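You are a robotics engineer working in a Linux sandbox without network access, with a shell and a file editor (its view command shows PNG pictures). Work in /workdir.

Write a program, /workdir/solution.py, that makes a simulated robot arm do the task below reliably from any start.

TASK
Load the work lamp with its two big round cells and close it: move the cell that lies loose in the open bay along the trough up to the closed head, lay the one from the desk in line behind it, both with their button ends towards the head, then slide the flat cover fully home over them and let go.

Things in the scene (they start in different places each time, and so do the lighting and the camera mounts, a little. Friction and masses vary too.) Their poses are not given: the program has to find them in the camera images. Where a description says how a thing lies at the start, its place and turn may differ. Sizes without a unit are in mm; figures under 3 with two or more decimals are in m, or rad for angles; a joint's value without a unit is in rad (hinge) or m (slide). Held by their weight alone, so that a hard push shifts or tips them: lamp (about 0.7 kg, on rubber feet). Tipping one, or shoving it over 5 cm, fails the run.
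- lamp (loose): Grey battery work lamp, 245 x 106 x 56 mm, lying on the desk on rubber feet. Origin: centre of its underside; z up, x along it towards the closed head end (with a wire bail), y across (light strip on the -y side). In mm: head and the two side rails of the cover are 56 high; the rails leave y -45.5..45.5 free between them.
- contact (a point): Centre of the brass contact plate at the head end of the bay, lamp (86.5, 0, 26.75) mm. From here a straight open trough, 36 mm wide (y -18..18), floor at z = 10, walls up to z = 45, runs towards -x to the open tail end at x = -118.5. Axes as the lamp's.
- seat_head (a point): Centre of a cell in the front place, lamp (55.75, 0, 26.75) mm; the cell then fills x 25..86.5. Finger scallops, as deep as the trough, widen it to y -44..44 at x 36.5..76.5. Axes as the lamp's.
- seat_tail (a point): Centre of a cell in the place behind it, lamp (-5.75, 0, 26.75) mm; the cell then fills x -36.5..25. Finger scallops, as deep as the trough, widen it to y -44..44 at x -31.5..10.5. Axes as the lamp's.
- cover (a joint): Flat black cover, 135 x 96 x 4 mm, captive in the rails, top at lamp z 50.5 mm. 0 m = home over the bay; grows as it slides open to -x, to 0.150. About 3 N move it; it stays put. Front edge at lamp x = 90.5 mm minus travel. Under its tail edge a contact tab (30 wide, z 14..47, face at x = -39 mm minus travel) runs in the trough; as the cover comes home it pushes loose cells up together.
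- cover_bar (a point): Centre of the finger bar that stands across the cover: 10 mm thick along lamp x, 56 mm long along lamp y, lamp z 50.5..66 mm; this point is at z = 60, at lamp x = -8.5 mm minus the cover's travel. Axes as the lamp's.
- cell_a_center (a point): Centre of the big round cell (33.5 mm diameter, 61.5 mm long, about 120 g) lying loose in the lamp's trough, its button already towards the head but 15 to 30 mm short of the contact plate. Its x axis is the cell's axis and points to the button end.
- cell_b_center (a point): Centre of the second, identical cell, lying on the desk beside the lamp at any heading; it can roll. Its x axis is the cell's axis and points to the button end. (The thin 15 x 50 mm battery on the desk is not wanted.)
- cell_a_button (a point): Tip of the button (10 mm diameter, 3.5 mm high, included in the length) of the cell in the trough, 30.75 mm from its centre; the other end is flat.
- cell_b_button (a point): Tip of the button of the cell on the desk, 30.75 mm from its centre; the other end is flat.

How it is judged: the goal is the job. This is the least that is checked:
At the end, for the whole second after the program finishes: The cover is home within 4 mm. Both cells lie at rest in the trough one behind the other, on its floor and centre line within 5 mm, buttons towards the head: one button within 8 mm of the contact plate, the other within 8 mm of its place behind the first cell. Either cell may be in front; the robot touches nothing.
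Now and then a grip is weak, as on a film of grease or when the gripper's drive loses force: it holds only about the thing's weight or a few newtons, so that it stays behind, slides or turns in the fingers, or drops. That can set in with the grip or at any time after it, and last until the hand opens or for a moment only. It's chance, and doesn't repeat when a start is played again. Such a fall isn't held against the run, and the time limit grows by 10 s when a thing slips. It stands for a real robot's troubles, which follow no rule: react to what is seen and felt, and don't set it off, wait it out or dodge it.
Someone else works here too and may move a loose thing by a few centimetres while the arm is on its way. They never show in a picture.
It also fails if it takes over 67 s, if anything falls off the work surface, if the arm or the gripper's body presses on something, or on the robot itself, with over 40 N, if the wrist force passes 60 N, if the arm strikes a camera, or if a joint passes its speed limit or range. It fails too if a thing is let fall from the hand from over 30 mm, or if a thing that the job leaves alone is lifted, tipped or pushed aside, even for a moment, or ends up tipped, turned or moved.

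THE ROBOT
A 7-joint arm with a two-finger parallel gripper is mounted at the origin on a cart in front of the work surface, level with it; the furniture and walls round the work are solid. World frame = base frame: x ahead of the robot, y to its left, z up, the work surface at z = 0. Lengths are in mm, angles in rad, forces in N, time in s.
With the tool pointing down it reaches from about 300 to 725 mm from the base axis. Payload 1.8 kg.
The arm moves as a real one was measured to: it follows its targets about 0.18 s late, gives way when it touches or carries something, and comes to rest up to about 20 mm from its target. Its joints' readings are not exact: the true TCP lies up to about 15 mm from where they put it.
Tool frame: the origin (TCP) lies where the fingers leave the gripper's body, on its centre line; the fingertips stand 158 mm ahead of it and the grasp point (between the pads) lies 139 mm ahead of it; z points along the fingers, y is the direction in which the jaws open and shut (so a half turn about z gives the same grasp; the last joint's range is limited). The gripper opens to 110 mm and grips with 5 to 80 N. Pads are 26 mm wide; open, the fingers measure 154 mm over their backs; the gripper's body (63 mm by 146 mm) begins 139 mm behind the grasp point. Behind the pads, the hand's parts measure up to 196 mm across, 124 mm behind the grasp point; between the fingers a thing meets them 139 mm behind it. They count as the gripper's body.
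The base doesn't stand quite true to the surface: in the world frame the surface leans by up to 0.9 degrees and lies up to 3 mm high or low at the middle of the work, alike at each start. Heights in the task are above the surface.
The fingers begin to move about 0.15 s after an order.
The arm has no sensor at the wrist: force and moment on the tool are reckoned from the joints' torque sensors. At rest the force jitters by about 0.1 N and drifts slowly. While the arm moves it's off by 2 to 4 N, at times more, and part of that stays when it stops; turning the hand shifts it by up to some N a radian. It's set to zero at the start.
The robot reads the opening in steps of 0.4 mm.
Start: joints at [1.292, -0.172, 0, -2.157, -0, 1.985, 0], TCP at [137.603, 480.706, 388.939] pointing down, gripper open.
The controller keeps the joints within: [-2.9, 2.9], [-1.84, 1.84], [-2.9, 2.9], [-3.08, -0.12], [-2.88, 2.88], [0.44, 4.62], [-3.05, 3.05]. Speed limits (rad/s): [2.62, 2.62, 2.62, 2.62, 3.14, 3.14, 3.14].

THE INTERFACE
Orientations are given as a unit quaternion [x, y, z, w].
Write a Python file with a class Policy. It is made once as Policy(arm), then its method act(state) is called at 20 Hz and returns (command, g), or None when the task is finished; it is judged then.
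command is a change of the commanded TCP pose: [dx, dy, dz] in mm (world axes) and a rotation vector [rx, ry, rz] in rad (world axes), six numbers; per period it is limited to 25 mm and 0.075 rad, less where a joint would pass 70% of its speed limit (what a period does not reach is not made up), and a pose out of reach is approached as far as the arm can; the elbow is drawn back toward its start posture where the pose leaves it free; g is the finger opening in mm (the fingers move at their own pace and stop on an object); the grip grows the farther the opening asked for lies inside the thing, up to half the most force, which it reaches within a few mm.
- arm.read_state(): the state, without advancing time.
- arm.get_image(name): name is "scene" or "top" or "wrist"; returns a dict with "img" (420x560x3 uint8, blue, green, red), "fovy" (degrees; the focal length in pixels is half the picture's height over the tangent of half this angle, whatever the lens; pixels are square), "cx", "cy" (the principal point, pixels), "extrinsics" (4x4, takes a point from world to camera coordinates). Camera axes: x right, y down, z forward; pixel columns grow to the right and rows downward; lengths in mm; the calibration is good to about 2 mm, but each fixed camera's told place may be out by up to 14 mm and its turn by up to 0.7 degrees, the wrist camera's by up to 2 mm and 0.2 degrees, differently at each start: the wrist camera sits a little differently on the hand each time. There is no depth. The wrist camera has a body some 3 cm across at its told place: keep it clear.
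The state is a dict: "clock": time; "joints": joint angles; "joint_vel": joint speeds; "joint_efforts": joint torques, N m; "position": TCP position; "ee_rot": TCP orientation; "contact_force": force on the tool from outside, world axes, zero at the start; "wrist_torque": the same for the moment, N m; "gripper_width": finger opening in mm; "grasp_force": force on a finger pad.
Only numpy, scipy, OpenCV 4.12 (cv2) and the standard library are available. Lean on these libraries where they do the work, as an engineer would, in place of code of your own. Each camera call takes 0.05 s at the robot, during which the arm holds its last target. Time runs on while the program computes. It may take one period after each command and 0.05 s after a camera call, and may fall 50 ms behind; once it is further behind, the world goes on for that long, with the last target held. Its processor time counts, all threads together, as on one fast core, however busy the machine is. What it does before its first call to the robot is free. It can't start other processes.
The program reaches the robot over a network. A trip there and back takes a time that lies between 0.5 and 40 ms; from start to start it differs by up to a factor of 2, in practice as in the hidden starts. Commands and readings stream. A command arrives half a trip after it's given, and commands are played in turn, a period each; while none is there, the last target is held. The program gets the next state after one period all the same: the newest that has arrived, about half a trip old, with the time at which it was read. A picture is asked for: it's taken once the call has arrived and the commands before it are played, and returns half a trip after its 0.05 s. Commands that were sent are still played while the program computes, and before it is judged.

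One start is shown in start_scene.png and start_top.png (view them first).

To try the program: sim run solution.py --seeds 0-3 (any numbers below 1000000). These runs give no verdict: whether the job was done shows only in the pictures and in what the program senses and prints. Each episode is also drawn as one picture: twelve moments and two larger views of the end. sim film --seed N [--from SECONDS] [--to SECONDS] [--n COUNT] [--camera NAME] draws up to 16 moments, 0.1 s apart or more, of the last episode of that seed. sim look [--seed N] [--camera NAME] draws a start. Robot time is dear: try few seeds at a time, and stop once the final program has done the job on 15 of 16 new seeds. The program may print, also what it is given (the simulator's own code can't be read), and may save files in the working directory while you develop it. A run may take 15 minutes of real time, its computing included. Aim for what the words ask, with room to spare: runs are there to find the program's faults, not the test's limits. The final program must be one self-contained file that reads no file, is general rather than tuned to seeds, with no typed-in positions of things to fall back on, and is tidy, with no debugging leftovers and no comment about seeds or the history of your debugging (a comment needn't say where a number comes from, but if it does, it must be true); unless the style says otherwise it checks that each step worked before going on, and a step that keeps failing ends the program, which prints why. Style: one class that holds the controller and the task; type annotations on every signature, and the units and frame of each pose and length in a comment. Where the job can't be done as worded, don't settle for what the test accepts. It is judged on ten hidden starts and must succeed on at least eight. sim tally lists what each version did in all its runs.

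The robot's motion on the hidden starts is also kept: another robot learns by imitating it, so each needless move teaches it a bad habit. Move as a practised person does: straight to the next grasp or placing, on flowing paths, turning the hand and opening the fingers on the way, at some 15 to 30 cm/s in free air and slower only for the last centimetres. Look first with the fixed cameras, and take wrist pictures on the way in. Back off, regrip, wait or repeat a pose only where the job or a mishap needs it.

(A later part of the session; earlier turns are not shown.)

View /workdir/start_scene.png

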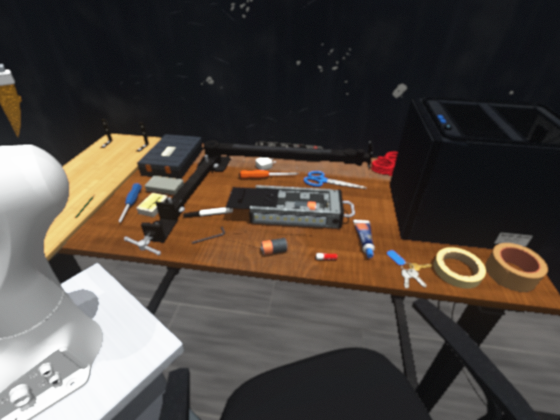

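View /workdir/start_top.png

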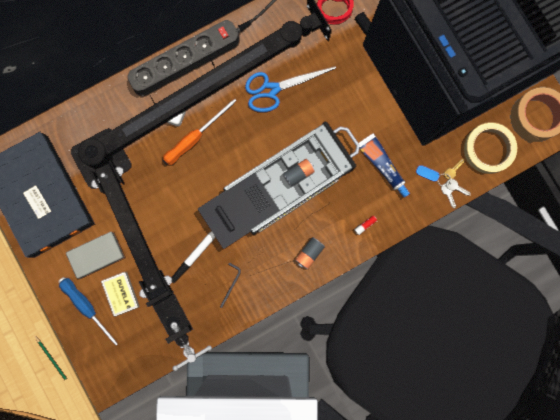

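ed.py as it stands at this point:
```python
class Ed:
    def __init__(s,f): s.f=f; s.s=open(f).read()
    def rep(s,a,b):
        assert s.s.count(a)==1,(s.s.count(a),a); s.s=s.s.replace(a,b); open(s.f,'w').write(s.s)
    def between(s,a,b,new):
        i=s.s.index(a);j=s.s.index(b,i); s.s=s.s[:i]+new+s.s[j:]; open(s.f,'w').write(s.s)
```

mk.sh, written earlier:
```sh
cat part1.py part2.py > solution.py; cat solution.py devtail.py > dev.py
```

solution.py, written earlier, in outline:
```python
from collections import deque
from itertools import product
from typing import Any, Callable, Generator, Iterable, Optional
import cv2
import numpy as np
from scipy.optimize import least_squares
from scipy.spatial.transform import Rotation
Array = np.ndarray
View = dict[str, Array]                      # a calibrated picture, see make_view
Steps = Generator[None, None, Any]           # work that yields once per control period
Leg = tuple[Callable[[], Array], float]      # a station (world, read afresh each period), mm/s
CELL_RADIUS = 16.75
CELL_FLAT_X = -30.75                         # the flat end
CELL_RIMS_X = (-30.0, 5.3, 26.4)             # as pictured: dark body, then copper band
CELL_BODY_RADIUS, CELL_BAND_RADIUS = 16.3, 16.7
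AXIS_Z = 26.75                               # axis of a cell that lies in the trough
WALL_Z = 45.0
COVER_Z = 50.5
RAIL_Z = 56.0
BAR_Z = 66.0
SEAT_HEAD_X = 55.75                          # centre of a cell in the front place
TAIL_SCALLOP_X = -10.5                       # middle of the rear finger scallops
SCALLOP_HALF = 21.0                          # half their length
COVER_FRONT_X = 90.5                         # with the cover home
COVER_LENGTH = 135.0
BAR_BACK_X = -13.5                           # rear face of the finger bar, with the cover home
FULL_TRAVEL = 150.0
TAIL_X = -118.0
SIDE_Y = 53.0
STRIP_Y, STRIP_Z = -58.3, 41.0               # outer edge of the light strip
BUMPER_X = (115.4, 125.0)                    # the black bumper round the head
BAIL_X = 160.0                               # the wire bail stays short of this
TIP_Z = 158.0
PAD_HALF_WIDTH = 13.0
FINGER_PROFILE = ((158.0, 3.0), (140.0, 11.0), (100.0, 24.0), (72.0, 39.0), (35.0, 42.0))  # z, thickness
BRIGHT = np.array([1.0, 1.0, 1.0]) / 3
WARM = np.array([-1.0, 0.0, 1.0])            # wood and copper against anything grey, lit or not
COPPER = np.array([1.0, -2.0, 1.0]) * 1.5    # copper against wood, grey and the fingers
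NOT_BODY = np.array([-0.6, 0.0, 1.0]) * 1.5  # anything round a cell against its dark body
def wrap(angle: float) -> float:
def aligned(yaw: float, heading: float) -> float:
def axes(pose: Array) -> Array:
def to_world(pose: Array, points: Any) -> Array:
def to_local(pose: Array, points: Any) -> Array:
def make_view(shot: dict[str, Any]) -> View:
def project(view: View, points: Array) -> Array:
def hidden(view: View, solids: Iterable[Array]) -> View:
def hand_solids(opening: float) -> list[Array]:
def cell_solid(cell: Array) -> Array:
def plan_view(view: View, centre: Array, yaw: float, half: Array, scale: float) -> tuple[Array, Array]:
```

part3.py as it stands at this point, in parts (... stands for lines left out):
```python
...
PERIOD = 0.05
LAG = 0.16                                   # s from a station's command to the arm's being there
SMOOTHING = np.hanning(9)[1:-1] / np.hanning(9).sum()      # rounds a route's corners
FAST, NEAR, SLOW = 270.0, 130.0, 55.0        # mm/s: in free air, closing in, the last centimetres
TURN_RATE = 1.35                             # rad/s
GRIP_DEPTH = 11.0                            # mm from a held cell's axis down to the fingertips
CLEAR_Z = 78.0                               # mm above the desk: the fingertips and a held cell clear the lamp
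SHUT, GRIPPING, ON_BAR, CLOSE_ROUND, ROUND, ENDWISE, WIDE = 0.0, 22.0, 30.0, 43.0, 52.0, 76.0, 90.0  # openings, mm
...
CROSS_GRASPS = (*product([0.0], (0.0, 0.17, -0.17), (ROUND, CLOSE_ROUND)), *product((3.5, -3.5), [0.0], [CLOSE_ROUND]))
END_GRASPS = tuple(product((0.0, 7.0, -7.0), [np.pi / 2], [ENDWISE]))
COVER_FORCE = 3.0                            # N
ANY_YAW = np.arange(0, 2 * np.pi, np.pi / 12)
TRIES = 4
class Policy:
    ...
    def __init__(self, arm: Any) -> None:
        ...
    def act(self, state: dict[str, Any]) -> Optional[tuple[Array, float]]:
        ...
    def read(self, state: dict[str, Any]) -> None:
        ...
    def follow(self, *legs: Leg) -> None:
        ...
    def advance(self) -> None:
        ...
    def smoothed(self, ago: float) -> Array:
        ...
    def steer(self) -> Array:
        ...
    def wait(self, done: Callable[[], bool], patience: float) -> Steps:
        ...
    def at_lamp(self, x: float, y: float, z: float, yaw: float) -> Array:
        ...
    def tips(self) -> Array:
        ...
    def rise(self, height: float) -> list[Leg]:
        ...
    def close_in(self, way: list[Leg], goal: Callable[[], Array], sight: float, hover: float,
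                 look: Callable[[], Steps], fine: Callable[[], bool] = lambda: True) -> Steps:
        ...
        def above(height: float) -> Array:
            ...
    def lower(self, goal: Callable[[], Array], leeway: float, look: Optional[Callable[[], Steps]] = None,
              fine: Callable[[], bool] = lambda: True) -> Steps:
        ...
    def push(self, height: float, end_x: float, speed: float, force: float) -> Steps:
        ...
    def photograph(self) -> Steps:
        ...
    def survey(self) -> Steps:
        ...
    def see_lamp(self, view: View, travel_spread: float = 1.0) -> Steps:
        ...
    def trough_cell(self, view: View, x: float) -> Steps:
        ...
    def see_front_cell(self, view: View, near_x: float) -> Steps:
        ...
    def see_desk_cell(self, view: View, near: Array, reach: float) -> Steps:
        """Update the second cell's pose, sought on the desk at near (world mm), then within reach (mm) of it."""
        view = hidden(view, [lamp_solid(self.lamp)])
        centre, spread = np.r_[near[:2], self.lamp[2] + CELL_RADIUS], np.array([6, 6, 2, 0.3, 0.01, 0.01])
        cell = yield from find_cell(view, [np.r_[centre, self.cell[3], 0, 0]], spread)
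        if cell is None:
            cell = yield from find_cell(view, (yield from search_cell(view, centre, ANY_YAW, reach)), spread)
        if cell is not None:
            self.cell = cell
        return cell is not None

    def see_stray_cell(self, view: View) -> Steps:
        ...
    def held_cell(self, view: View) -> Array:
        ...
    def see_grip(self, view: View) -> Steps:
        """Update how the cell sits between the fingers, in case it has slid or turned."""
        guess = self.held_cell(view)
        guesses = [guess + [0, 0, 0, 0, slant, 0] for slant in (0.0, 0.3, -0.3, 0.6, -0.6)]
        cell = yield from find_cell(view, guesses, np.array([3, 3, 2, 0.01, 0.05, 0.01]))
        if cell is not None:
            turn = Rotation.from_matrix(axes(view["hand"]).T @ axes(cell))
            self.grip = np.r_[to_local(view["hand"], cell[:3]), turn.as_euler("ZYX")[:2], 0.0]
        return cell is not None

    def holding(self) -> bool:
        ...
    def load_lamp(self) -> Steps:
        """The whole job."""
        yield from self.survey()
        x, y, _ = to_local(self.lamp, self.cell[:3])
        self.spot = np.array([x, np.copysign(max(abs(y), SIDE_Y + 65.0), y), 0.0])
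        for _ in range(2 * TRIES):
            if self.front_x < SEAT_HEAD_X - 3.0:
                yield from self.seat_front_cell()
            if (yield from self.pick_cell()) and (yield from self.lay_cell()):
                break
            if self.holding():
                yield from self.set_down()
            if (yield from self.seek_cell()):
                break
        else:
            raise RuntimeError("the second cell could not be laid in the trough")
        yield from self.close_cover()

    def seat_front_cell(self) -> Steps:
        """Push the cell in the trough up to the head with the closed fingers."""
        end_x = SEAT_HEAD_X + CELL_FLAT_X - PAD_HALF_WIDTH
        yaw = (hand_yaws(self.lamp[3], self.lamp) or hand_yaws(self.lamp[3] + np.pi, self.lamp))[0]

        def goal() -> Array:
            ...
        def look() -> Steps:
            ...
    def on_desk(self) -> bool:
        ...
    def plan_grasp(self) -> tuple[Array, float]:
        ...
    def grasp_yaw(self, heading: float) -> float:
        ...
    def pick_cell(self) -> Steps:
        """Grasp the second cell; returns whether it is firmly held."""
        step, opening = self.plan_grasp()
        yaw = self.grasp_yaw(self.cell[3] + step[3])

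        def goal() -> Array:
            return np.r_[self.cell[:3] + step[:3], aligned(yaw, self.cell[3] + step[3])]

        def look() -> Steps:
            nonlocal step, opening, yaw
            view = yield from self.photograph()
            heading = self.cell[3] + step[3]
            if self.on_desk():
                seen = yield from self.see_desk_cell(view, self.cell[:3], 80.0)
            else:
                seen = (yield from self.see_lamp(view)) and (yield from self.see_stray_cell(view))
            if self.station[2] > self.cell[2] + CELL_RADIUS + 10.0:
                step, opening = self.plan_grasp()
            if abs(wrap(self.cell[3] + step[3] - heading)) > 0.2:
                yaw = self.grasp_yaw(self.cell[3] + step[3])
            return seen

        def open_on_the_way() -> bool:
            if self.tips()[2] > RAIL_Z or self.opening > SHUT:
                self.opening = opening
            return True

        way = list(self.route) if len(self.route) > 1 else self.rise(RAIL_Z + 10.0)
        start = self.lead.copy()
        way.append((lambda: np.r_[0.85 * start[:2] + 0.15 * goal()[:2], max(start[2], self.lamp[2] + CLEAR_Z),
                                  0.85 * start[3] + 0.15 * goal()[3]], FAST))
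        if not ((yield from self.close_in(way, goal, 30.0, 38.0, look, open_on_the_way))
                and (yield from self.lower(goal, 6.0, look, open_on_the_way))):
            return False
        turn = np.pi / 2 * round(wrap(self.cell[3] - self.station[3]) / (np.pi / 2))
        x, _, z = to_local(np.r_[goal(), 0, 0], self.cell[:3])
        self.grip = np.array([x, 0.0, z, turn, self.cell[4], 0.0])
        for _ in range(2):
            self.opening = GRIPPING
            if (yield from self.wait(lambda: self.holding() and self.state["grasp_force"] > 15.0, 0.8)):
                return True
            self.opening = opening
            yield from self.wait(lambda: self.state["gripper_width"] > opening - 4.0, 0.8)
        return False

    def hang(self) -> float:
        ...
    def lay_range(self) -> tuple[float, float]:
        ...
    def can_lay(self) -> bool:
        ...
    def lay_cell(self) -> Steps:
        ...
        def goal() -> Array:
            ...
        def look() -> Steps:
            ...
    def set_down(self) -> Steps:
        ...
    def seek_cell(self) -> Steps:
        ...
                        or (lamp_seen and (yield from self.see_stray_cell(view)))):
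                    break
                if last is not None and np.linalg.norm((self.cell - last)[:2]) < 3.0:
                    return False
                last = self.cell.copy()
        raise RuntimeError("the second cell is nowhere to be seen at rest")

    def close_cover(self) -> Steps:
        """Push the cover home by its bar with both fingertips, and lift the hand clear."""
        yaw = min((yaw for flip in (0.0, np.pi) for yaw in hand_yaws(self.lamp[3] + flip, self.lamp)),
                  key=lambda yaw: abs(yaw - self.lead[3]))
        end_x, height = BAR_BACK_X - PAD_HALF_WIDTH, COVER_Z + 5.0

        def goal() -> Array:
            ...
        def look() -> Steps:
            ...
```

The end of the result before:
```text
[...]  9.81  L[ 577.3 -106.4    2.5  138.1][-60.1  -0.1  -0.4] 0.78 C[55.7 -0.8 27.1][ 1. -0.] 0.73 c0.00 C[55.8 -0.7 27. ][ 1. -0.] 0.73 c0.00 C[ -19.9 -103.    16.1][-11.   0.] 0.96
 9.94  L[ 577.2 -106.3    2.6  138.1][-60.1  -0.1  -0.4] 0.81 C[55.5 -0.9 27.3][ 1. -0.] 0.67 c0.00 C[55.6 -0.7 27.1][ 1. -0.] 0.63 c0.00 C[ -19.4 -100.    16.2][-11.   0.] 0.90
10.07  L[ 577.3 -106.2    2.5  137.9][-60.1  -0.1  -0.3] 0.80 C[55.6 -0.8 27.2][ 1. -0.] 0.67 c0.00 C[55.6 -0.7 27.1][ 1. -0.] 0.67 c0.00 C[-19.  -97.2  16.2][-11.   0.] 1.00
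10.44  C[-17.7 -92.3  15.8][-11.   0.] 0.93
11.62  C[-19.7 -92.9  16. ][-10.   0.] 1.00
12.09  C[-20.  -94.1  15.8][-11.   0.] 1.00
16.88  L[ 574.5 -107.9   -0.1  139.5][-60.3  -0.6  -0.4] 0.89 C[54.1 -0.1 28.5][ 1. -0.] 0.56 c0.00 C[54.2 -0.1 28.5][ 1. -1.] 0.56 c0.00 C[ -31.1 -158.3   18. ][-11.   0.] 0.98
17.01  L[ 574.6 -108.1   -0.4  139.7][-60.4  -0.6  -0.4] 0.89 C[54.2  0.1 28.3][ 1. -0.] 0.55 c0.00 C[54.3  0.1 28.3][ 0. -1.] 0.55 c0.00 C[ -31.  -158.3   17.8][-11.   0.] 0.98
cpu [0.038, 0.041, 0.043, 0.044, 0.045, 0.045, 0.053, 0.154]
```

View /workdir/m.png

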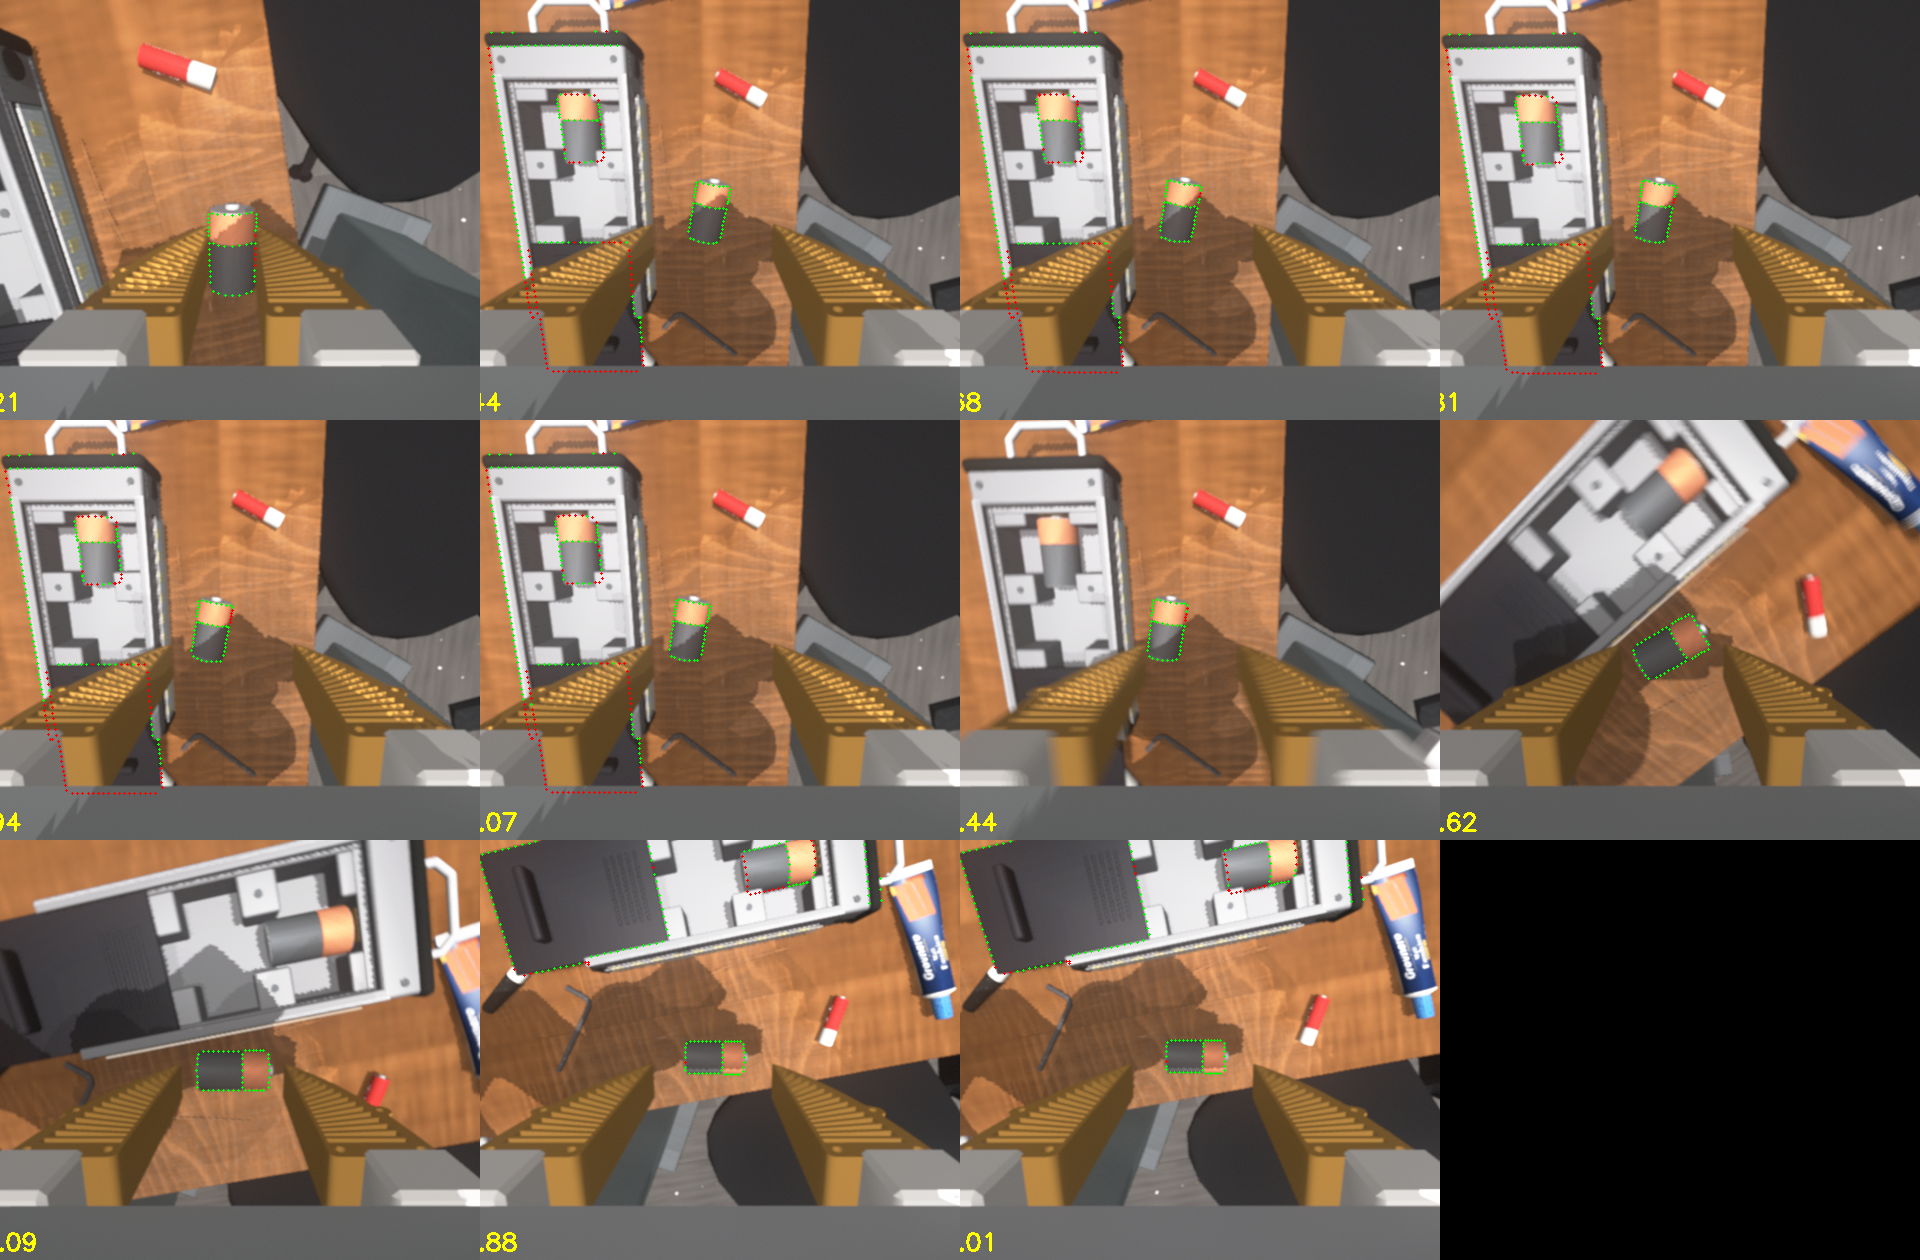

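```bash
cd /workdir && cat > t7.py <<'EOF'
import pickle,sys
from solution import *
np.set_printoptions(suppress=True,linewidth=200)
def run(g):
    try:
        while 1: next(g)
    except StopIteration as s: return s.value
for k in sys.argv[1:]:
    d=pickle.load(open('runs/%s.pkl'%k,'rb'))
    for p in d['pics']:
        f=[f for f in p['fits'] if f[0]=='fit_cell' and f[2][0]==3]
        if not f: continue
        v=make_view(p['shot']); v['free']=np.unpackbits(f[0][5]).reshape(420,560)
        best=max(f,key=lambda f:f[4]); true=best[3]
        s='%s %.1f %.2f |'%(k,p['clock'],best[4])
        for sp in ([3,3,2,.01,.05,.01],[3,3,4,.03,.1,.01]):
            for off in ([0,0,0],[0,0,5],[0,0,10],[5,0,0],[10,0,0],[-10,0,0]):
                g=true.copy(); g[:3]=to_world(true,off)
                c,q=fit_cell(v,g,np.array(sp)); s+=' %.2f(%.0f,%.0f)'%(q,*to_local(true,c[:3])[[0,2]])
            s+=' |'
        print(s)
EOF
python3 t7.py 841229 913810 947510 011669
```

```text
841229 7.6 0.92 | 0.92(-0,1) 0.96(-2,3) 1.00(-3,6) 0.92(0,0) 0.00(10,-0) 0.38(-7,1) | 0.92(-1,1) 0.92(-1,3) 0.96(-2,4) 0.92(-0,0) 0.00(10,-0) 0.35(-8,1) |
841229 9.5 0.00 | 0.00(-0,1) 0.00(-1,5) 0.00(-2,9) 0.00(6,0) 0.00(9,-0) 0.00(-8,1) | 0.00(0,0) 0.00(-0,3) 0.00(-1,8) 0.00(5,-1) 0.00(10,0) 0.00(-9,2) |
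841229 16.9 0.68 | 0.71(-0,-1) 0.67(1,3) 0.52(3,7) 0.78(0,0) 0.17(10,-1) 0.08(-10,-0) | 0.89(-1,-2) 0.85(-0,-0) 0.86(1,1) 0.81(-0,-0) 0.17(10,-2) 0.08(-10,-1) |
841229 18.3 0.70 | 0.67(-0,-0) 0.56(1,3) 0.46(3,8) 0.70(0,0) 0.20(10,-0) 0.00(-10,-0) | 0.81(-1,-2) 0.77(0,0) 0.73(1,2) 0.81(-0,-0) 0.20(10,-1) 0.00(-10,-0) |
841229 18.8 0.63 | 0.69(-0,-0) 0.59(1,3) 0.52(3,8) 0.40(7,-1) 0.40(8,-0) 0.00(-10,-0) | 0.74(-1,-2) 0.74(-0,0) 0.73(1,2) 0.43(7,-1) 0.40(8,-1) 0.00(-10,-0) |
913810 7.9 0.96 | 0.96(-0,-0) 0.96(1,3) 0.83(3,7) 0.96(0,0) 0.14(10,0) 0.03(-14,1) | 0.96(-0,-0) 0.96(1,1) 0.96(1,3) 0.96(1,1) 0.14(10,0) 0.04(-13,3) |
913810 9.1 0.29 | 0.29(0,-1) 0.33(-1,4) 0.32(-1,10) 0.00(9,2) 0.00(11,-0) 0.08(-10,-0) | 0.38(0,-3) 0.38(-0,3) 0.36(-0,10) 0.00(10,0) 0.00(11,-1) 0.08(-10,-0) |
913810 17.6 0.96 | 0.96(-0,-0) 0.96(2,3) 0.79(4,7) 0.96(0,1) 0.14(10,0) 0.00(-10,0) | 0.96(-0,-0) 0.96(1,1) 0.96(2,3) 0.96(1,1) 0.14(10,0) 0.00(-10,0) |
913810 18.8 0.96 | 0.96(-0,-0) 0.96(1,3) 0.83(3,7) 0.96(0,1) 0.14(10,0) 0.00(-10,-0) | 0.96(-0,-0) 0.96(1,1) 0.96(2,3) 0.96(1,1) 0.14(10,0) 0.00(-10,-0) |
913810 19.3 0.83 | 0.83(-0,-0) 0.88(1,3) 0.79(3,7) 0.88(0,0) 0.14(10,0) 0.00(-10,0) | 0.83(-0,-0) 0.88(0,1) 0.88(1,3) 0.88(1,1) 0.14(10,0) 0.00(-10,0) |
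947510 8.1 0.96 | 0.96(-0,-0) 0.92(1,3) 0.71(3,7) 0.96(0,0) 0.14(10,-0) 0.00(-10,0) | 0.92(-0,-1) 0.92(0,1) 0.92(1,3) 0.92(0,1) 0.14(10,-0) 0.00(-10,0) |
947510 11.7 0.96 | 0.96(-0,-0) 0.92(1,3) 0.50(2,9) 0.96(0,0) 0.18(10,0) 0.17(-10,0) | 0.96(-0,-0) 0.92(0,1) 0.46(1,7) 0.96(0,1) 0.18(10,0) 0.17(-10,0) |
947510 12.9 0.79 | 0.83(-0,-0) 0.83(1,3) 0.58(3,7) 0.79(0,0) 0.14(10,-0) 0.00(-10,-0) | 0.88(-0,-1) 0.83(0,1) 0.75(1,4) 0.83(0,1) 0.14(10,-0) 0.00(-10,-0) |
947510 13.4 0.75 | 0.75(-0,-0) 0.62(1,4) 0.50(3,8) 0.83(0,-0) 0.14(10,-0) 0.00(-10,0) | 0.79(-1,1) 0.79(-0,2) 0.58(1,4) 0.83(0,0) 0.14(10,-0) 0.00(-10,0) |
011669 8.2 0.92 | 1.00(-0,-1) 0.83(1,3) 0.75(3,7) 0.92(0,0) 0.14(10,-0) 0.03(-10,-0) | 0.92(-0,-1) 0.92(0,1) 0.79(2,4) 0.92(0,0) 0.14(10,-1) 0.07(-10,-0) |
011669 19.7 0.83 | 0.83(-0,-0) 0.88(1,3) 0.79(3,7) 0.83(0,0) 0.14(10,-0) 0.00(-10,0) | 0.88(-0,-1) 0.88(1,1) 0.83(2,4) 0.92(0,1) 0.14(10,-0) 0.00(-10,0) |
011669 20.9 0.83 | 0.83(-0,-0) 0.83(1,3) 0.54(3,7) 0.79(0,0) 0.15(10,-0) 0.04(-10,0) | 0.83(-0,-1) 0.88(1,1) 0.75(2,4) 0.88(0,1) 0.15(10,-0) 0.04(-10,0) |
011669 21.2 0.75 | 0.75(-0,-0) 0.79(1,3) 0.58(3,7) 0.75(0,0) 0.15(10,-0) 0.00(-10,-0) | 0.75(-0,-0) 0.79(1,2) 0.75(2,5) 0.75(1,1) 0.15(10,-1) 0.04(-11,1) |
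011669 21.7 0.79 | 0.79(-0,-0) 0.83(1,3) 0.67(3,7) 0.79(0,0) 0.15(10,-0) 0.00(-10,-0) | 0.79(-0,-0) 0.83(1,2) 0.79(2,4) 0.83(1,1) 0.15(10,-0) 0.00(-10,-0) |
```

```bash
cd /workdir && python3 - <<'EOF'
from ed import Ed
e=Ed('part3.py')
e.between('        guess = self.held_cell(view)\n','        if cell is not None:\n            turn','''        held = self.held_cell(view)
        guesses = [np.r_[to_world(held, [slide, 0, 0]) - [0, 0, sag], held[3:] + [0, slant, 0]] for slide, sag, slant in
                   ((0, 0, 0), (0, 8, 0), (9, 2, 0), (-9, 2, 0), (0, 0, 0.3), (0, 0, -0.3), (0, 0, 0.6), (0, 0, -0.6))]
        cell = yield from find_cell(view, guesses, np.array([3, 3, 3.5, 0.03, 0.1, 0.01]), 0.72)
''')
e.rep('''                yaw = self.grasp_yaw(self.cell[3] + step[3])
            return seen
''','''                yaw = self.grasp_yaw(self.cell[3] + step[3])
                turned = np.r_[goal()[:2], self.lamp[2] + RAIL_Z + 10.0, yaw]
                self.follow(*self.rise(RAIL_Z + 10.0), (lambda: turned, FAST), self.route[-1])
            return seen
''')
EOF
sh mk.sh
cat > movetail.py <<'EOF'

_Dev = Policy
class Policy(_Dev):
    def act(self, state):
        r=super().act(state)
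        if r is None: return None
        if not hasattr(self,'kicked'): self.kicked={}; self.rng=np.random.default_rng(int(abs(self.lamp[1]*100)))
        ph=self.log[-1]['ph']
        if ph and ph[0] in ('seat_front_cell','pick_cell','lay_cell','close_cover'):
            t0=self.kicked.setdefault(ph[0],state['clock'])
            if t0 and state['clock']>t0+{'seat_front_cell':1.0}.get(ph[0],0.55):
                self.kicked[ph[0]]=0; a=self.rng.uniform(0,6.28); d=35*np.array([np.cos(a),np.sin(a)])
                if ph[0]=='pick_cell': self.cell[:2]+=d; self.cell[3]+=0.5
                else: self.lamp[:2]+=d; self.lamp[3]+=self.rng.choice([-.15,.15])
                print('kick',ph[0],state['clock'],d.round())
        return r
EOF
cat dev.py movetail.py > fault.py; sim run fault.py --seeds 16-17
```

```text
seed 16: ran (27.82 s, 0.12 s of it while the program computed)
  peaks (forces smoothed over 0.04 s; joint_speed as a share of its limit): {'wrist_N': 9.34, 'joint_speed': 0.5}
  printed:
    kick seat_front_cell 1.4167 [-18. -30.]
    kick pick_cell 6.525 [26. 24.]
    kick lay_cell 10.3417 [28. 21.]
    kick close_cover 14.5417 [-32. -14.]
    LOG 100888 survey@0.1 seat_front_cell@0.4 pick_cell@5.9 lay_cell@9.8 close_cover@13.9 front 55.7 travel 1.9
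      |y| in lamp 2.4  min z 5.3  cover z 54.0..56.8 stall -19.0  grip [ 1.09  0.5  14.28  0.02] F 40  flip-end -180 pics 23 cpu 0.032 q7 2.04
seed 17: ran (21.1 s, 0.12 s of it while the program computed)
  peaks (forces smoothed over 0.04 s; joint_speed as a share of its limit): {'wrist_N': 9.0, 'joint_speed': 0.48}
  printed:
    kick seat_front_cell 1.4167 [33. 13.]
    kick pick_cell 6.5667 [  5. -35.]
    kick lay_cell 9.95 [ 32. -15.]
    kick close_cover 14.7667 [ 24. -26.]
    LOG 090300 survey@0.1 seat_front_cell@0.4 pick_cell@6.0 lay_cell@9.4 close_cover@14.2 front 55.8 travel 0.9
      |y| in lamp 2.3  min z 3.4  cover z 54.6..56.1 stall -21.8  grip [6.800e-01 3.400e-01 1.585e+01 1.000e-02] F 40  flip-end -180 pics 18 cpu 0.031 q7 2.18
seed 16 drawn, picture: /workdir/pics/film_38_16.png
seed 17 drawn, picture: /workdir/pics/film_38_17.png
2 run
```

```bash
cd /workdir && python3 show.py 090300 f 8.5 14.5 | cut -c1-250;  python3 show.py 100888 tf 12.5 29 | cut -c1-220
```

View /workdir/m.png

```text
 9.37  C[ -54.5 -152.    17.4][-139.    2.] 0.96
11.45  C[ 0.6 -2.8 93. ][-11.   3.] 0.96 L[ 687.9 -107.9    2.6  138.7][-58.6  -0.1  -0.1] 0.04 L[654.4 -98.6   1.9 139.3][-68.2  -1.2   0.2] 1.00
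11.82  C[11.4 18.6 79.5][8. 1.] 0.92 L[654.4 -98.6   1.3 139.6][-68.2  -1.2   0.3] 0.99
12.36  C[-10.6   0.6  61.8][0. 1.] 0.96 L[654.1 -97.3   1.4 139.1][-68.1  -1.1   0.3] 1.00
14.04  L[654.1 -96.5   1.1 139.1][-68.1  -0.9   0.4] 1.00 C[-9.3 -0.4 27.8][ 0. -1.] 0.93
cpu [0.022, 0.024, 0.025, 0.026, 0.031, 0.031, 0.04, 0.161]
12.62 lay_cell/lower             [-10.7  -2.5  46.6]  179.7 e [-0.4  3.3  4.7] tr [ 0.4 -0.4  5.4] F [-0.3  1.3 -1.7] w 30.6 40
12.77 lay_cell/lower             [-11.3  -1.2  44.1]  179.8 e [0.1 2.1 0.6] tr [ 0.4 -0.   5.7] F [ 2.8  1.5 -0.8] w 30.6 40
12.92 lay_cell/lower             [-12.8  -1.1  33.3]  179.9 e [ 1.4  1.8 -2.1] tr [0.5 0.3 5.4] F [-0.9  2.5  0.2] w 30.6 40
13.07 lay_cell/lower             [-14.   -1.2  21.1]  180.0 e [ 2.3  1.7 -1.1] tr [1.  0.7 5.1] F [ 0.2  1.5 -1.8] w 30.6 40
13.22 lay_cell/wait              [-12.1  -0.1  16.5]  179.9 e [ 0.3  0.6 -2.7] tr [1.3 1.  4.8] F [1.7 2.5 0.5] w 30.6 40
13.37 lay_cell/wait              [-10.7  -0.3  16.1]  179.8 e [-1.1  0.8 -3.6] tr [1.1 1.2 3.9] F [0.6 2.5 1.8] w 33.6 0
13.52 lay_cell/wait              [-11.6   0.   14.5]  179.7 e [-0.2  0.5 -2. ] tr [0.9 1.3 3.3] F [1.9 3.2 1.9] w 42.7 0
13.67 lay_cell/wait              [-12.5   0.4  13.7]  179.7 e [ 0.8  0.1 -0.2] tr [1.  1.4 3.2] F [1.8 2.8 1. ] w 43.1 0
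13.89 lay_cell/photograph        [-10.4   2.2  31.1]  179.7 e [-1.1 -1.7  2.8] tr [1.  1.3 3.3] F [-0.1  1.7 -0.6] w 43.1 0
14.04 close_cover/close_in       [-9.9  2.5 50.5]  179.7 e [-1.1 -2.   3. ] tr [0.8 1.  3.7] F [ 1.8  1.8 -0.7] w 43.1 0
14.19 close_cover/close_in       [-14.3   2.2  69.9]  179.8 e [ 1.4 -1.7  1.3] tr [0.9 0.9 3.8] F [1.7 0.8 0.1] w 43.1 0
14.34 close_cover/close_in       [-37.5   4.4  87. ] -179.9 e [ 2.4 -4.  -2.5] tr [1.  0.8 3.8] F [ 1.7  1.4 -1.3] w 43.1 0
14.49 close_cover/close_in       [-77.    2.4  94. ]  180.0 e [ 3.3 -2.  -2.3] tr [1.1 0.7 3.7] F [ 0.4  0.1 -0.3] w 43.1 0
14.64 close_cover/close_in       [-114.9   52.8   93.6]  171.3 e [ 5.7 -0.5 -0.8] tr [1.4 0.5 3.6] F [-0.1  0.6 -0.6] w 43.1 0
14.79 close_cover/close_in       [-152.8   57.8   92.2]  171.5 e [4.8 0.  0.5] tr [2.  0.5 3.6] F [0.5 3.1 0.1] w 43.1 0
15.02 close_cover/close_in       [-173.4   45.5   85.7]  173.4 e [-0.2  1.6  0.7] tr [2.1 0.6 3.7] F [-0.4  2.6 -0.7] w 43.1 0
15.17 close_cover/close_in       [-174.8   29.4   82. ]  175.7 e [-0.7 -0.9 -0.7] tr [2.  0.6 3.7] F [0.1 1.7 0.6] w 40.1 0
15.40 close_cover/close_in       [-177.9    2.7   73.8]  179.5 e [0.1 1.  0.7] tr [2.  0.6 3.7] F [ 0.5 -0.5 -1.8] w 30.2 0
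15.55 close_cover/close_in       [-174.6  -66.    69.8] -171.4 e [0.  1.9 0.8] tr [1.9 1.3 4. ] F [ 0.2  1.1 -0.9] w 29.9 0
15.70 close_cover/close_in       [-174.4  -65.    70.3] -171.4 e [-0.2  1.   0.3] tr [1.8 1.6 4. ] F [0.  1.2 0.2] w 29.9 0
15.93 close_cover/close_in       [-175.7  -45.8   73.1] -173.6 e [ 0.2 -2.2 -1.8] tr [1.8 1.6 4. ] F [2.  0.6 0.3] w 29.9 0
16.08 close_cover/close_in       [-177.9  -27.8   73.4] -175.8 e [ 1.4 -0.9 -1.3] tr [1.9 1.3 3.8] F [ 0.5  0.5 -0. ] w 29.9 0
16.23 close_cover/close_in       [-177.8   -9.9   73.9] -178.8 e [ 0.4 -0.3 -1. ] tr [2.1 1.3 3.6] F [ 0.6  2.1 -0.5] w 29.9 0
16.38 close_cover/lower          [-177.6    0.6   73.7] -180.0 e [-0.5 -1.3 -0.3] tr [2.  1.1 3.4] F [ 0.1  2.5 -1.1] w 29.9 0
16.53 close_cover/lower          [-178.     1.3   72.3] -179.9 e [-0.2 -1.3  1. ] tr [2.  0.8 3.5] F [ 0.   1.9 -0.5] w 29.9 0
16.68 close_cover/lower          [-178.4   -0.4   68.2] -179.9 e [0.1 0.4 0.9] tr [2.  0.7 3.7] F [ 0.7  2.2 -0.2] w 29.9 0
16.83 close_cover/lower          [-178.1   -0.6   61.3] -180.0 e [-0.2  0.6 -0.6] tr [1.9 0.9 3.7] F [0.7 1.1 2. ] w 29.9 0
16.98 close_cover/push           [-177.9   -0.3   56.8] -180.0 e [-0.4  0.3 -0.7] tr [1.9 1.  3.5] F [0.5 0.3 0.6] w 29.9 0
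17.13 close_cover/push           [-178.    -0.5   55.8] -179.9 e [-0.3  0.5 -0.3] tr [1.8 1.1 3.4] F [ 0.2  1.2 -0. ] w 29.9 0
17.28 close_cover/push           [-175.8   -0.9   55.8]  179.9 e [-1.1  0.9 -0.3] tr [1.6 1.2 3.4] F [-1.   0.6  1. ] w 29.9 0
17.43 close_cover/push           [-168.7   -1.4   55.8]  179.7 e [-0.8  1.4 -0.3] tr [1.5 1.4 3.3] F [-3.5  1.   0.7] w 29.9 1
17.58 close_cover/push           [-153.8   -1.4   55.6]  179.9 e [-0.3  1.4 -0.1] tr [1.5 1.5 3.3] F [-3.8 -0.9 -0.8] w 29.9 2
17.73 close_cover/push           [-132.6   -1.7   55.5]  179.8 e [-2.1  1.7 -0. ] tr [1.3 1.7 3.3] F [-3.8  1.5 -1.5] w 29.9 2
17.88 close_cover/push           [-111.7   -1.9   55.4]  179.8 e [-3.5  1.9  0.1] tr [1.  1.9 3.3] F [-1.2  0.7 -0.3] w 29.9 2
18.03 close_cover/push           [-92.6  -2.2  55.4]  179.8 e [-3.1  2.2  0.1] tr [0.6 2.1 3.3] F [-2.8 -0.6  1.1] w 29.9 1
18.18 close_cover/push           [-74.3  -2.4  55.4]  179.8 e [-1.9  2.4  0.1] tr [0.3 2.4 3.4] F [-2.5 -0.6  0.7] w 29.9 1
18.33 close_cover/push           [-55.6  -2.3  55.3]  179.9 e [-1.2  2.3  0.2] tr [0.1 2.8 3.4] F [-2.5  0.1 -1. ] w 29.9 1
18.48 close_cover/push           [-39.8  -1.9  55.2]  179.8 e [-1.   1.9  0.3] tr [-0.1  3.2  3.5] F [-3.2  0.1  0. ] w 29.9 1
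18.63 close_cover/push           [-31.7  -1.3  55. ]  179.9 e [-1.6  1.3  0.5] tr [-0.4  3.5  3.6] F [-2.2 -0.5  1.8] w 29.9 1
18.78 close_cover/push           [-27.6  -1.   55. ]  180.0 e [-0.7  1.   0.5] tr [-0.6  3.8  3.7] F [-2.6 -1.   0.4] w 29.9 1
18.93 close_cover/push           [-26.3  -0.9  55.1]  180.0 e [2.9 0.9 0.4] tr [-0.3  4.   3.8] F [-5.  -0.5 -0.2] w 29.9 2
19.08 close_cover/push           [-25.1  -0.5  55.1]  180.0 e [4.7 0.5 0.4] tr [0.8 4.1 3.9] F [-5.  -0.2 -0.3] w 29.9 2
19.23 close_cover/push           [-23.7  -0.3  55.1]  180.0 e [3.7 0.3 0.4] tr [1.7 4.2 4. ] F [-4.9  0.1 -0.9] w 29.9 2
19.38 close_cover/push           [-22.1  -0.2  55.1]  180.0 e [2.1 0.2 0.4] tr [2.4 4.3 4.1] F [-5.1  1.1 -1. ] w 29.9 2
19.53 close_cover/wait           [-21.7  -0.2  55.1]  179.9 e [1.7 0.2 0.4] tr [2.8 4.3 4.2] F [-4.9  1.6 -0.9] w 29.9 2
19.68 close_cover/wait           [-21.9  -0.1  55.1]  180.0 e [1.9 0.1 0.4] tr [3.2 4.4 4.3] F [-3.6  1.2 -0.7] w 29.9 1
19.83 close_cover/wait           [-22.2   1.3  57.8] -180.0 e [ 0.4 -1.3  0.5] tr [3.3 4.3 4.3] F [-0.8  2.8 -0.8] w 29.9 0
19.98 close_cover/wait           [-25.2   2.6  74.9] -179.7 e [-2.4 -2.6  0.1] tr [3.2 4.2 4.3] F [-0.6  3.9 -1.8] w 29.9 0
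20.13 close_cover/wait           [-28.3   3.2 104.1] -179.8 e [-2.4 -3.2 -1.2] tr [3.  3.9 4.3] F [0.7 2.7 0. ] w 32.9 0
20.28 close_cover/wait           [-30.7   4.3 130.9] -179.8 e [-2.2 -4.3 -1.7] tr [2.5 3.1 3.9] F [-0.   1.6  1.2] w 81.3 0
20.52 close_cover/see_lamp       [-32.2   3.  140. ] -179.9 e [-1.5 -3.  -0. ] tr [2.1 2.2 3.8] F [ 1.8  2.2 -0.2] w 90.0 0
20.67 close_cover/close_in       [-42.8   3.8 138.7] -179.7 e [-1.2 -2.2  0.2] tr [1.8 1.7 3.8] F [ 2.3  2.5 -0.3] w 90.0 0
20.90 close_cover/close_in       [-44.6  -0.1 129.1] -179.8 e [ 1.1  1.7 -1.5] tr [1.8 1.8 3.8] F [0.8 1.3 1.7] w 90.0 0
21.05 close_cover/lower          [-42.5   1.4 106. ] -180.0 e [ 1.7 -0.5 -7.6] tr [2.  1.8 3. ] F [0.2 0.7 0.7] w 73.0 0
21.20 close_cover/lower          [-38.6   0.3  79.8]  179.8 e [ 1.3 -0.1 -1.6] tr [2.3 1.7 2.3] F [1.7 0.5 0.7] w 33.3 0
21.35 close_cover/lower          [-36.7  -0.6  62. ]  179.8 e [0.  0.7 4.5] tr [2.4 1.9 2.9] F [0.5 1.6 1. ] w 30.2 0
21.50 close_cover/push           [-36.2   0.1  54.3]  179.9 e [-0.5 -0.1  4.2] tr [2.3 1.9 4. ] F [ 1.3  1.5 -0.9] w 29.9 0
21.65 close_cover/push           [-36.    0.5  54.7]  179.9 e [-0.6 -0.5  0.9] tr [2.2 1.8 4.5] F [0.7 1.2 0.4] w 29.9 0
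21.80 close_cover/push           [-33.9   0.3  55.6]  179.9 e [ 0.1 -0.3 -0.1] tr [2.2 1.7 4.5] F [-0.3  1.4 -0.6] w 29.9 0
21.95 close_cover/push           [-29.7  -0.2  56. ] -179.9 e [ 2.7  0.2 -0.5] tr [2.5 1.8 4.4] F [-5.6 -0.1  0.7] w 29.9 2
22.10 close_cover/push           [-26.  -0.  56.] -179.9 e [ 4.1  0.  -0.5] tr [3.4 1.8 4.2] F [-5.6 -0.1  1.1] w 29.9 2
22.25 close_cover/push           [-21.3   0.2  56. ] -180.0 e [ 1.3 -0.2 -0.5] tr [4.  1.8 4.1] F [-5.1 -0.3  0.9] w 29.9 2
22.40 close_cover/push           [-19.2   0.4  56. ]  179.9 e [-0.8 -0.4 -0.5] tr [3.9 1.7 4. ] F [-3.7 -0.1 -0.8] w 29.9 2
22.55 close_cover/wait           [-19.2   0.4  56. ]  179.9 e [-0.8 -0.4 -0.5] tr [3.8 1.6 3.9] F [-3.5 -0.3 -1.4] w 29.9 2
22.70 close_cover/wait           [-19.8   0.5  56. ]  180.0 e [-0.3 -0.5 -0.3] tr [3.7 1.5 3.8] F [ 0.2  0.4 -2.2] w 29.9 0
22.85 close_cover/wait           [-21.3   0.2  62.2] -179.9 e [-1.3 -0.2  0.4] tr [3.6 1.5 3.8] F [-0.2  1.1 -3.8] w 29.9 0
23.00 close_cover/wait           [-24.7   0.8  85.4] -179.8 e [-2.  -0.8  0.2] tr [3.5 1.4 3.8] F [ 0.3  1.  -0.4] w 29.9 0
23.15 close_cover/wait           [-27.    2.4 115.6] -179.8 e [-2.1 -2.4 -1.2] tr [3.2 1.2 3.7] F [-1.1  2.1  0.5] w 46.9 0
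23.38 close_cover/photograph     [-29.4   2.  139.6] -179.9 e [-1.8 -2.  -0.2] tr [2.7 0.6 3.5] F [ 1.8  3.7 -0.8] w 89.6 0
23.53 close_cover/close_in       [-42.2   0.9 139.7] -179.8 e [-1.5 -1.2  0.2] tr [2.3 0.2 3.6] F [ 2.8  3.2 -0.7] w 90.0 0
23.77 close_cover/close_in       [-42.9  -0.7 137.8] -179.9 e [-0.7  0.4  0.6] tr [2.1 0.1 3.6] F [1.9 3.1 3. ] w 90.0 0
23.92 close_cover/lower          [-44.2  -2.9 123.5] -180.0 e [ 1.2  2.6 -4.3] tr [2.2 0.3 3.4] F [-0.2  1.8  1.4] w 90.0 0
24.07 close_cover/lower          [-41.2  -0.3  96.7]  179.9 e [ 1.9  0.1 -6. ] tr [2.4 0.3 2.5] F [1.1 0.8 1.6] w 54.4 0
24.22 close_cover/lower          [-38.3  -1.   72.7]  179.8 e [1.5 1.1 1.1] tr [2.7 0.5 2.3] F [ 0.4  1.4 -0.7] w 31.0 0
24.37 close_cover/lower          [-36.6  -1.3  58.3]  179.9 e [-0.   1.3  5.1] tr [2.8 0.8 3.2] F [ 0.2  1.3 -0.6] w 29.9 0
24.52 close_cover/push           [-36.1  -0.5  54. ]  179.9 e [-0.5  0.5  2.9] tr [2.7 0.9 4.2] F [-0.1  0.6 -1.1] w 29.9 0
24.67 close_cover/push           [-35.8  -0.1  54.9]  179.9 e [-0.4  0.1  0.6] tr [2.6 1.  4.4] F [-0.8  0.7  0. ] w 29.9 0
24.82 close_cover/push           [-32.   -0.4  56. ]  179.9 e [ 0.4  0.4 -0.5] tr [2.7 1.  4.4] F [-4.7  2.4 -1.2] w 29.9 3
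24.97 close_cover/push           [-29.   -0.6  56. ] -179.9 e [ 4.   0.6 -0.5] tr [3.3 1.2 4.3] F [-5.3  0.9 -0.4] w 29.9 2
25.12 close_cover/push           [-24.5  -0.3  56. ] -179.9 e [ 3.6  0.3 -0.5] tr [4.3 1.3 4.2] F [-3.9  1.1 -0.1] w 29.9 2
25.27 close_cover/push           [-20.1   0.   56. ] -180.0 e [ 0.1 -0.  -0.5] tr [4.6 1.3 4.1] F [-3.1  1.2  0.9] w 29.9 2
25.42 close_cover/push           [-19.    0.2  55.9]  179.9 e [-1.  -0.2 -0.4] tr [4.4 1.3 4. ] F [-3.3 -0.3  1.1] w 29.9 2
25.57 close_cover/wait           [-19.    0.2  55.9]  179.9 e [-1.  -0.2 -0.4] tr [4.1 1.2 3.9] F [-3.3  0.2  1.1] w 29.9 2
25.72 close_cover/wait           [-19.7   0.4  56.5]  180.0 e [-0.8 -0.4 -0. ] tr [4.1 1.2 3.8] F [ 0.9  1.3 -0.4] w 29.9 0
25.87 close_cover/wait           [-22.4   0.2  68.4] -179.8 e [-1.6 -0.2  0.5] tr [4.  1.2 3.9] F [-1.1  2.  -2.5] w 29.9 0
26.02 close_cover/wait           [-25.3   1.6  95.6] -179.8 e [-2.1 -1.6 -0.3] tr [3.8 1.1 3.9] F [ 1.3  1.4 -1. ] w 29.9 0
26.17 close_cover/wait           [-27.5   2.7 124.7] -179.8 e [-2.1 -2.7 -1.3] tr [3.4 0.7 3.7] F [0.5 2.8 0.2] w 65.4 0
26.39 close_cover/see_lamp       [-29.    1.6 140. ] -179.9 e [-2.  -1.6 -0.1] tr [3.  0.2 3.6] F [-0.1  3.1 -0.8] w 90.0 0
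13.82  L[636.2 -50.5  -0.1 143.8][-68.5  -0.5   0.1] 0.99 C[-9.9 -0.8 28.1][-0. -1.] 0.95
14.89  L[601.4 -66.5   0.9 143.8][-63.   -0.2   0.2] 0.03 L[638.  -50.7   1.7 143.8][-68.7  -0.3   0.1] 0.45
15.27  L[601.4 -65.6   0.1 143.8][-61.3  -0.2   0.1] 0.17 L[637.9 -49.7   1.6 143.8][-68.6  -0.2  -0. ] 0.65
15.85  L[638.1 -49.3   1.6 143.8][-68.5  -0.1   0. ] 0.68 L[638.1 -49.3   1.6 143.8][-68.5  -0.1   0. ] 0.65
20.33  L[636.1 -48.1   2.6  -9.7][-68.8   0.    0.2] 0.36 L[640.4 -59.3   2.6   2.1][-68.8  -0.    0.1] 0.88
20.72  L[640.6 -59.4   2.4   2.2][-68.7  -0.    0.3] 0.88
23.30  L[640.8 -59.6   2.6   1.9][-68.8  -0.1   0.3] 0.21 L[645.1 -71.1   2.6   2. ][-68.8  -0.1   0.1] 0.88
23.68  L[645.4 -71.3   2.5   2.1][-68.8  -0.    0.2] 0.88
26.27  L[646.  -71.8   2.6   2. ][-68.8  -0.1   0.3] 0.21 L[650.3 -83.1   2.7   1.9][-68.8  -0.1   0.2] 0.88
cpu [0.022, 0.022, 0.022, 0.023, 0.027, 0.032, 0.042, 0.164]
```

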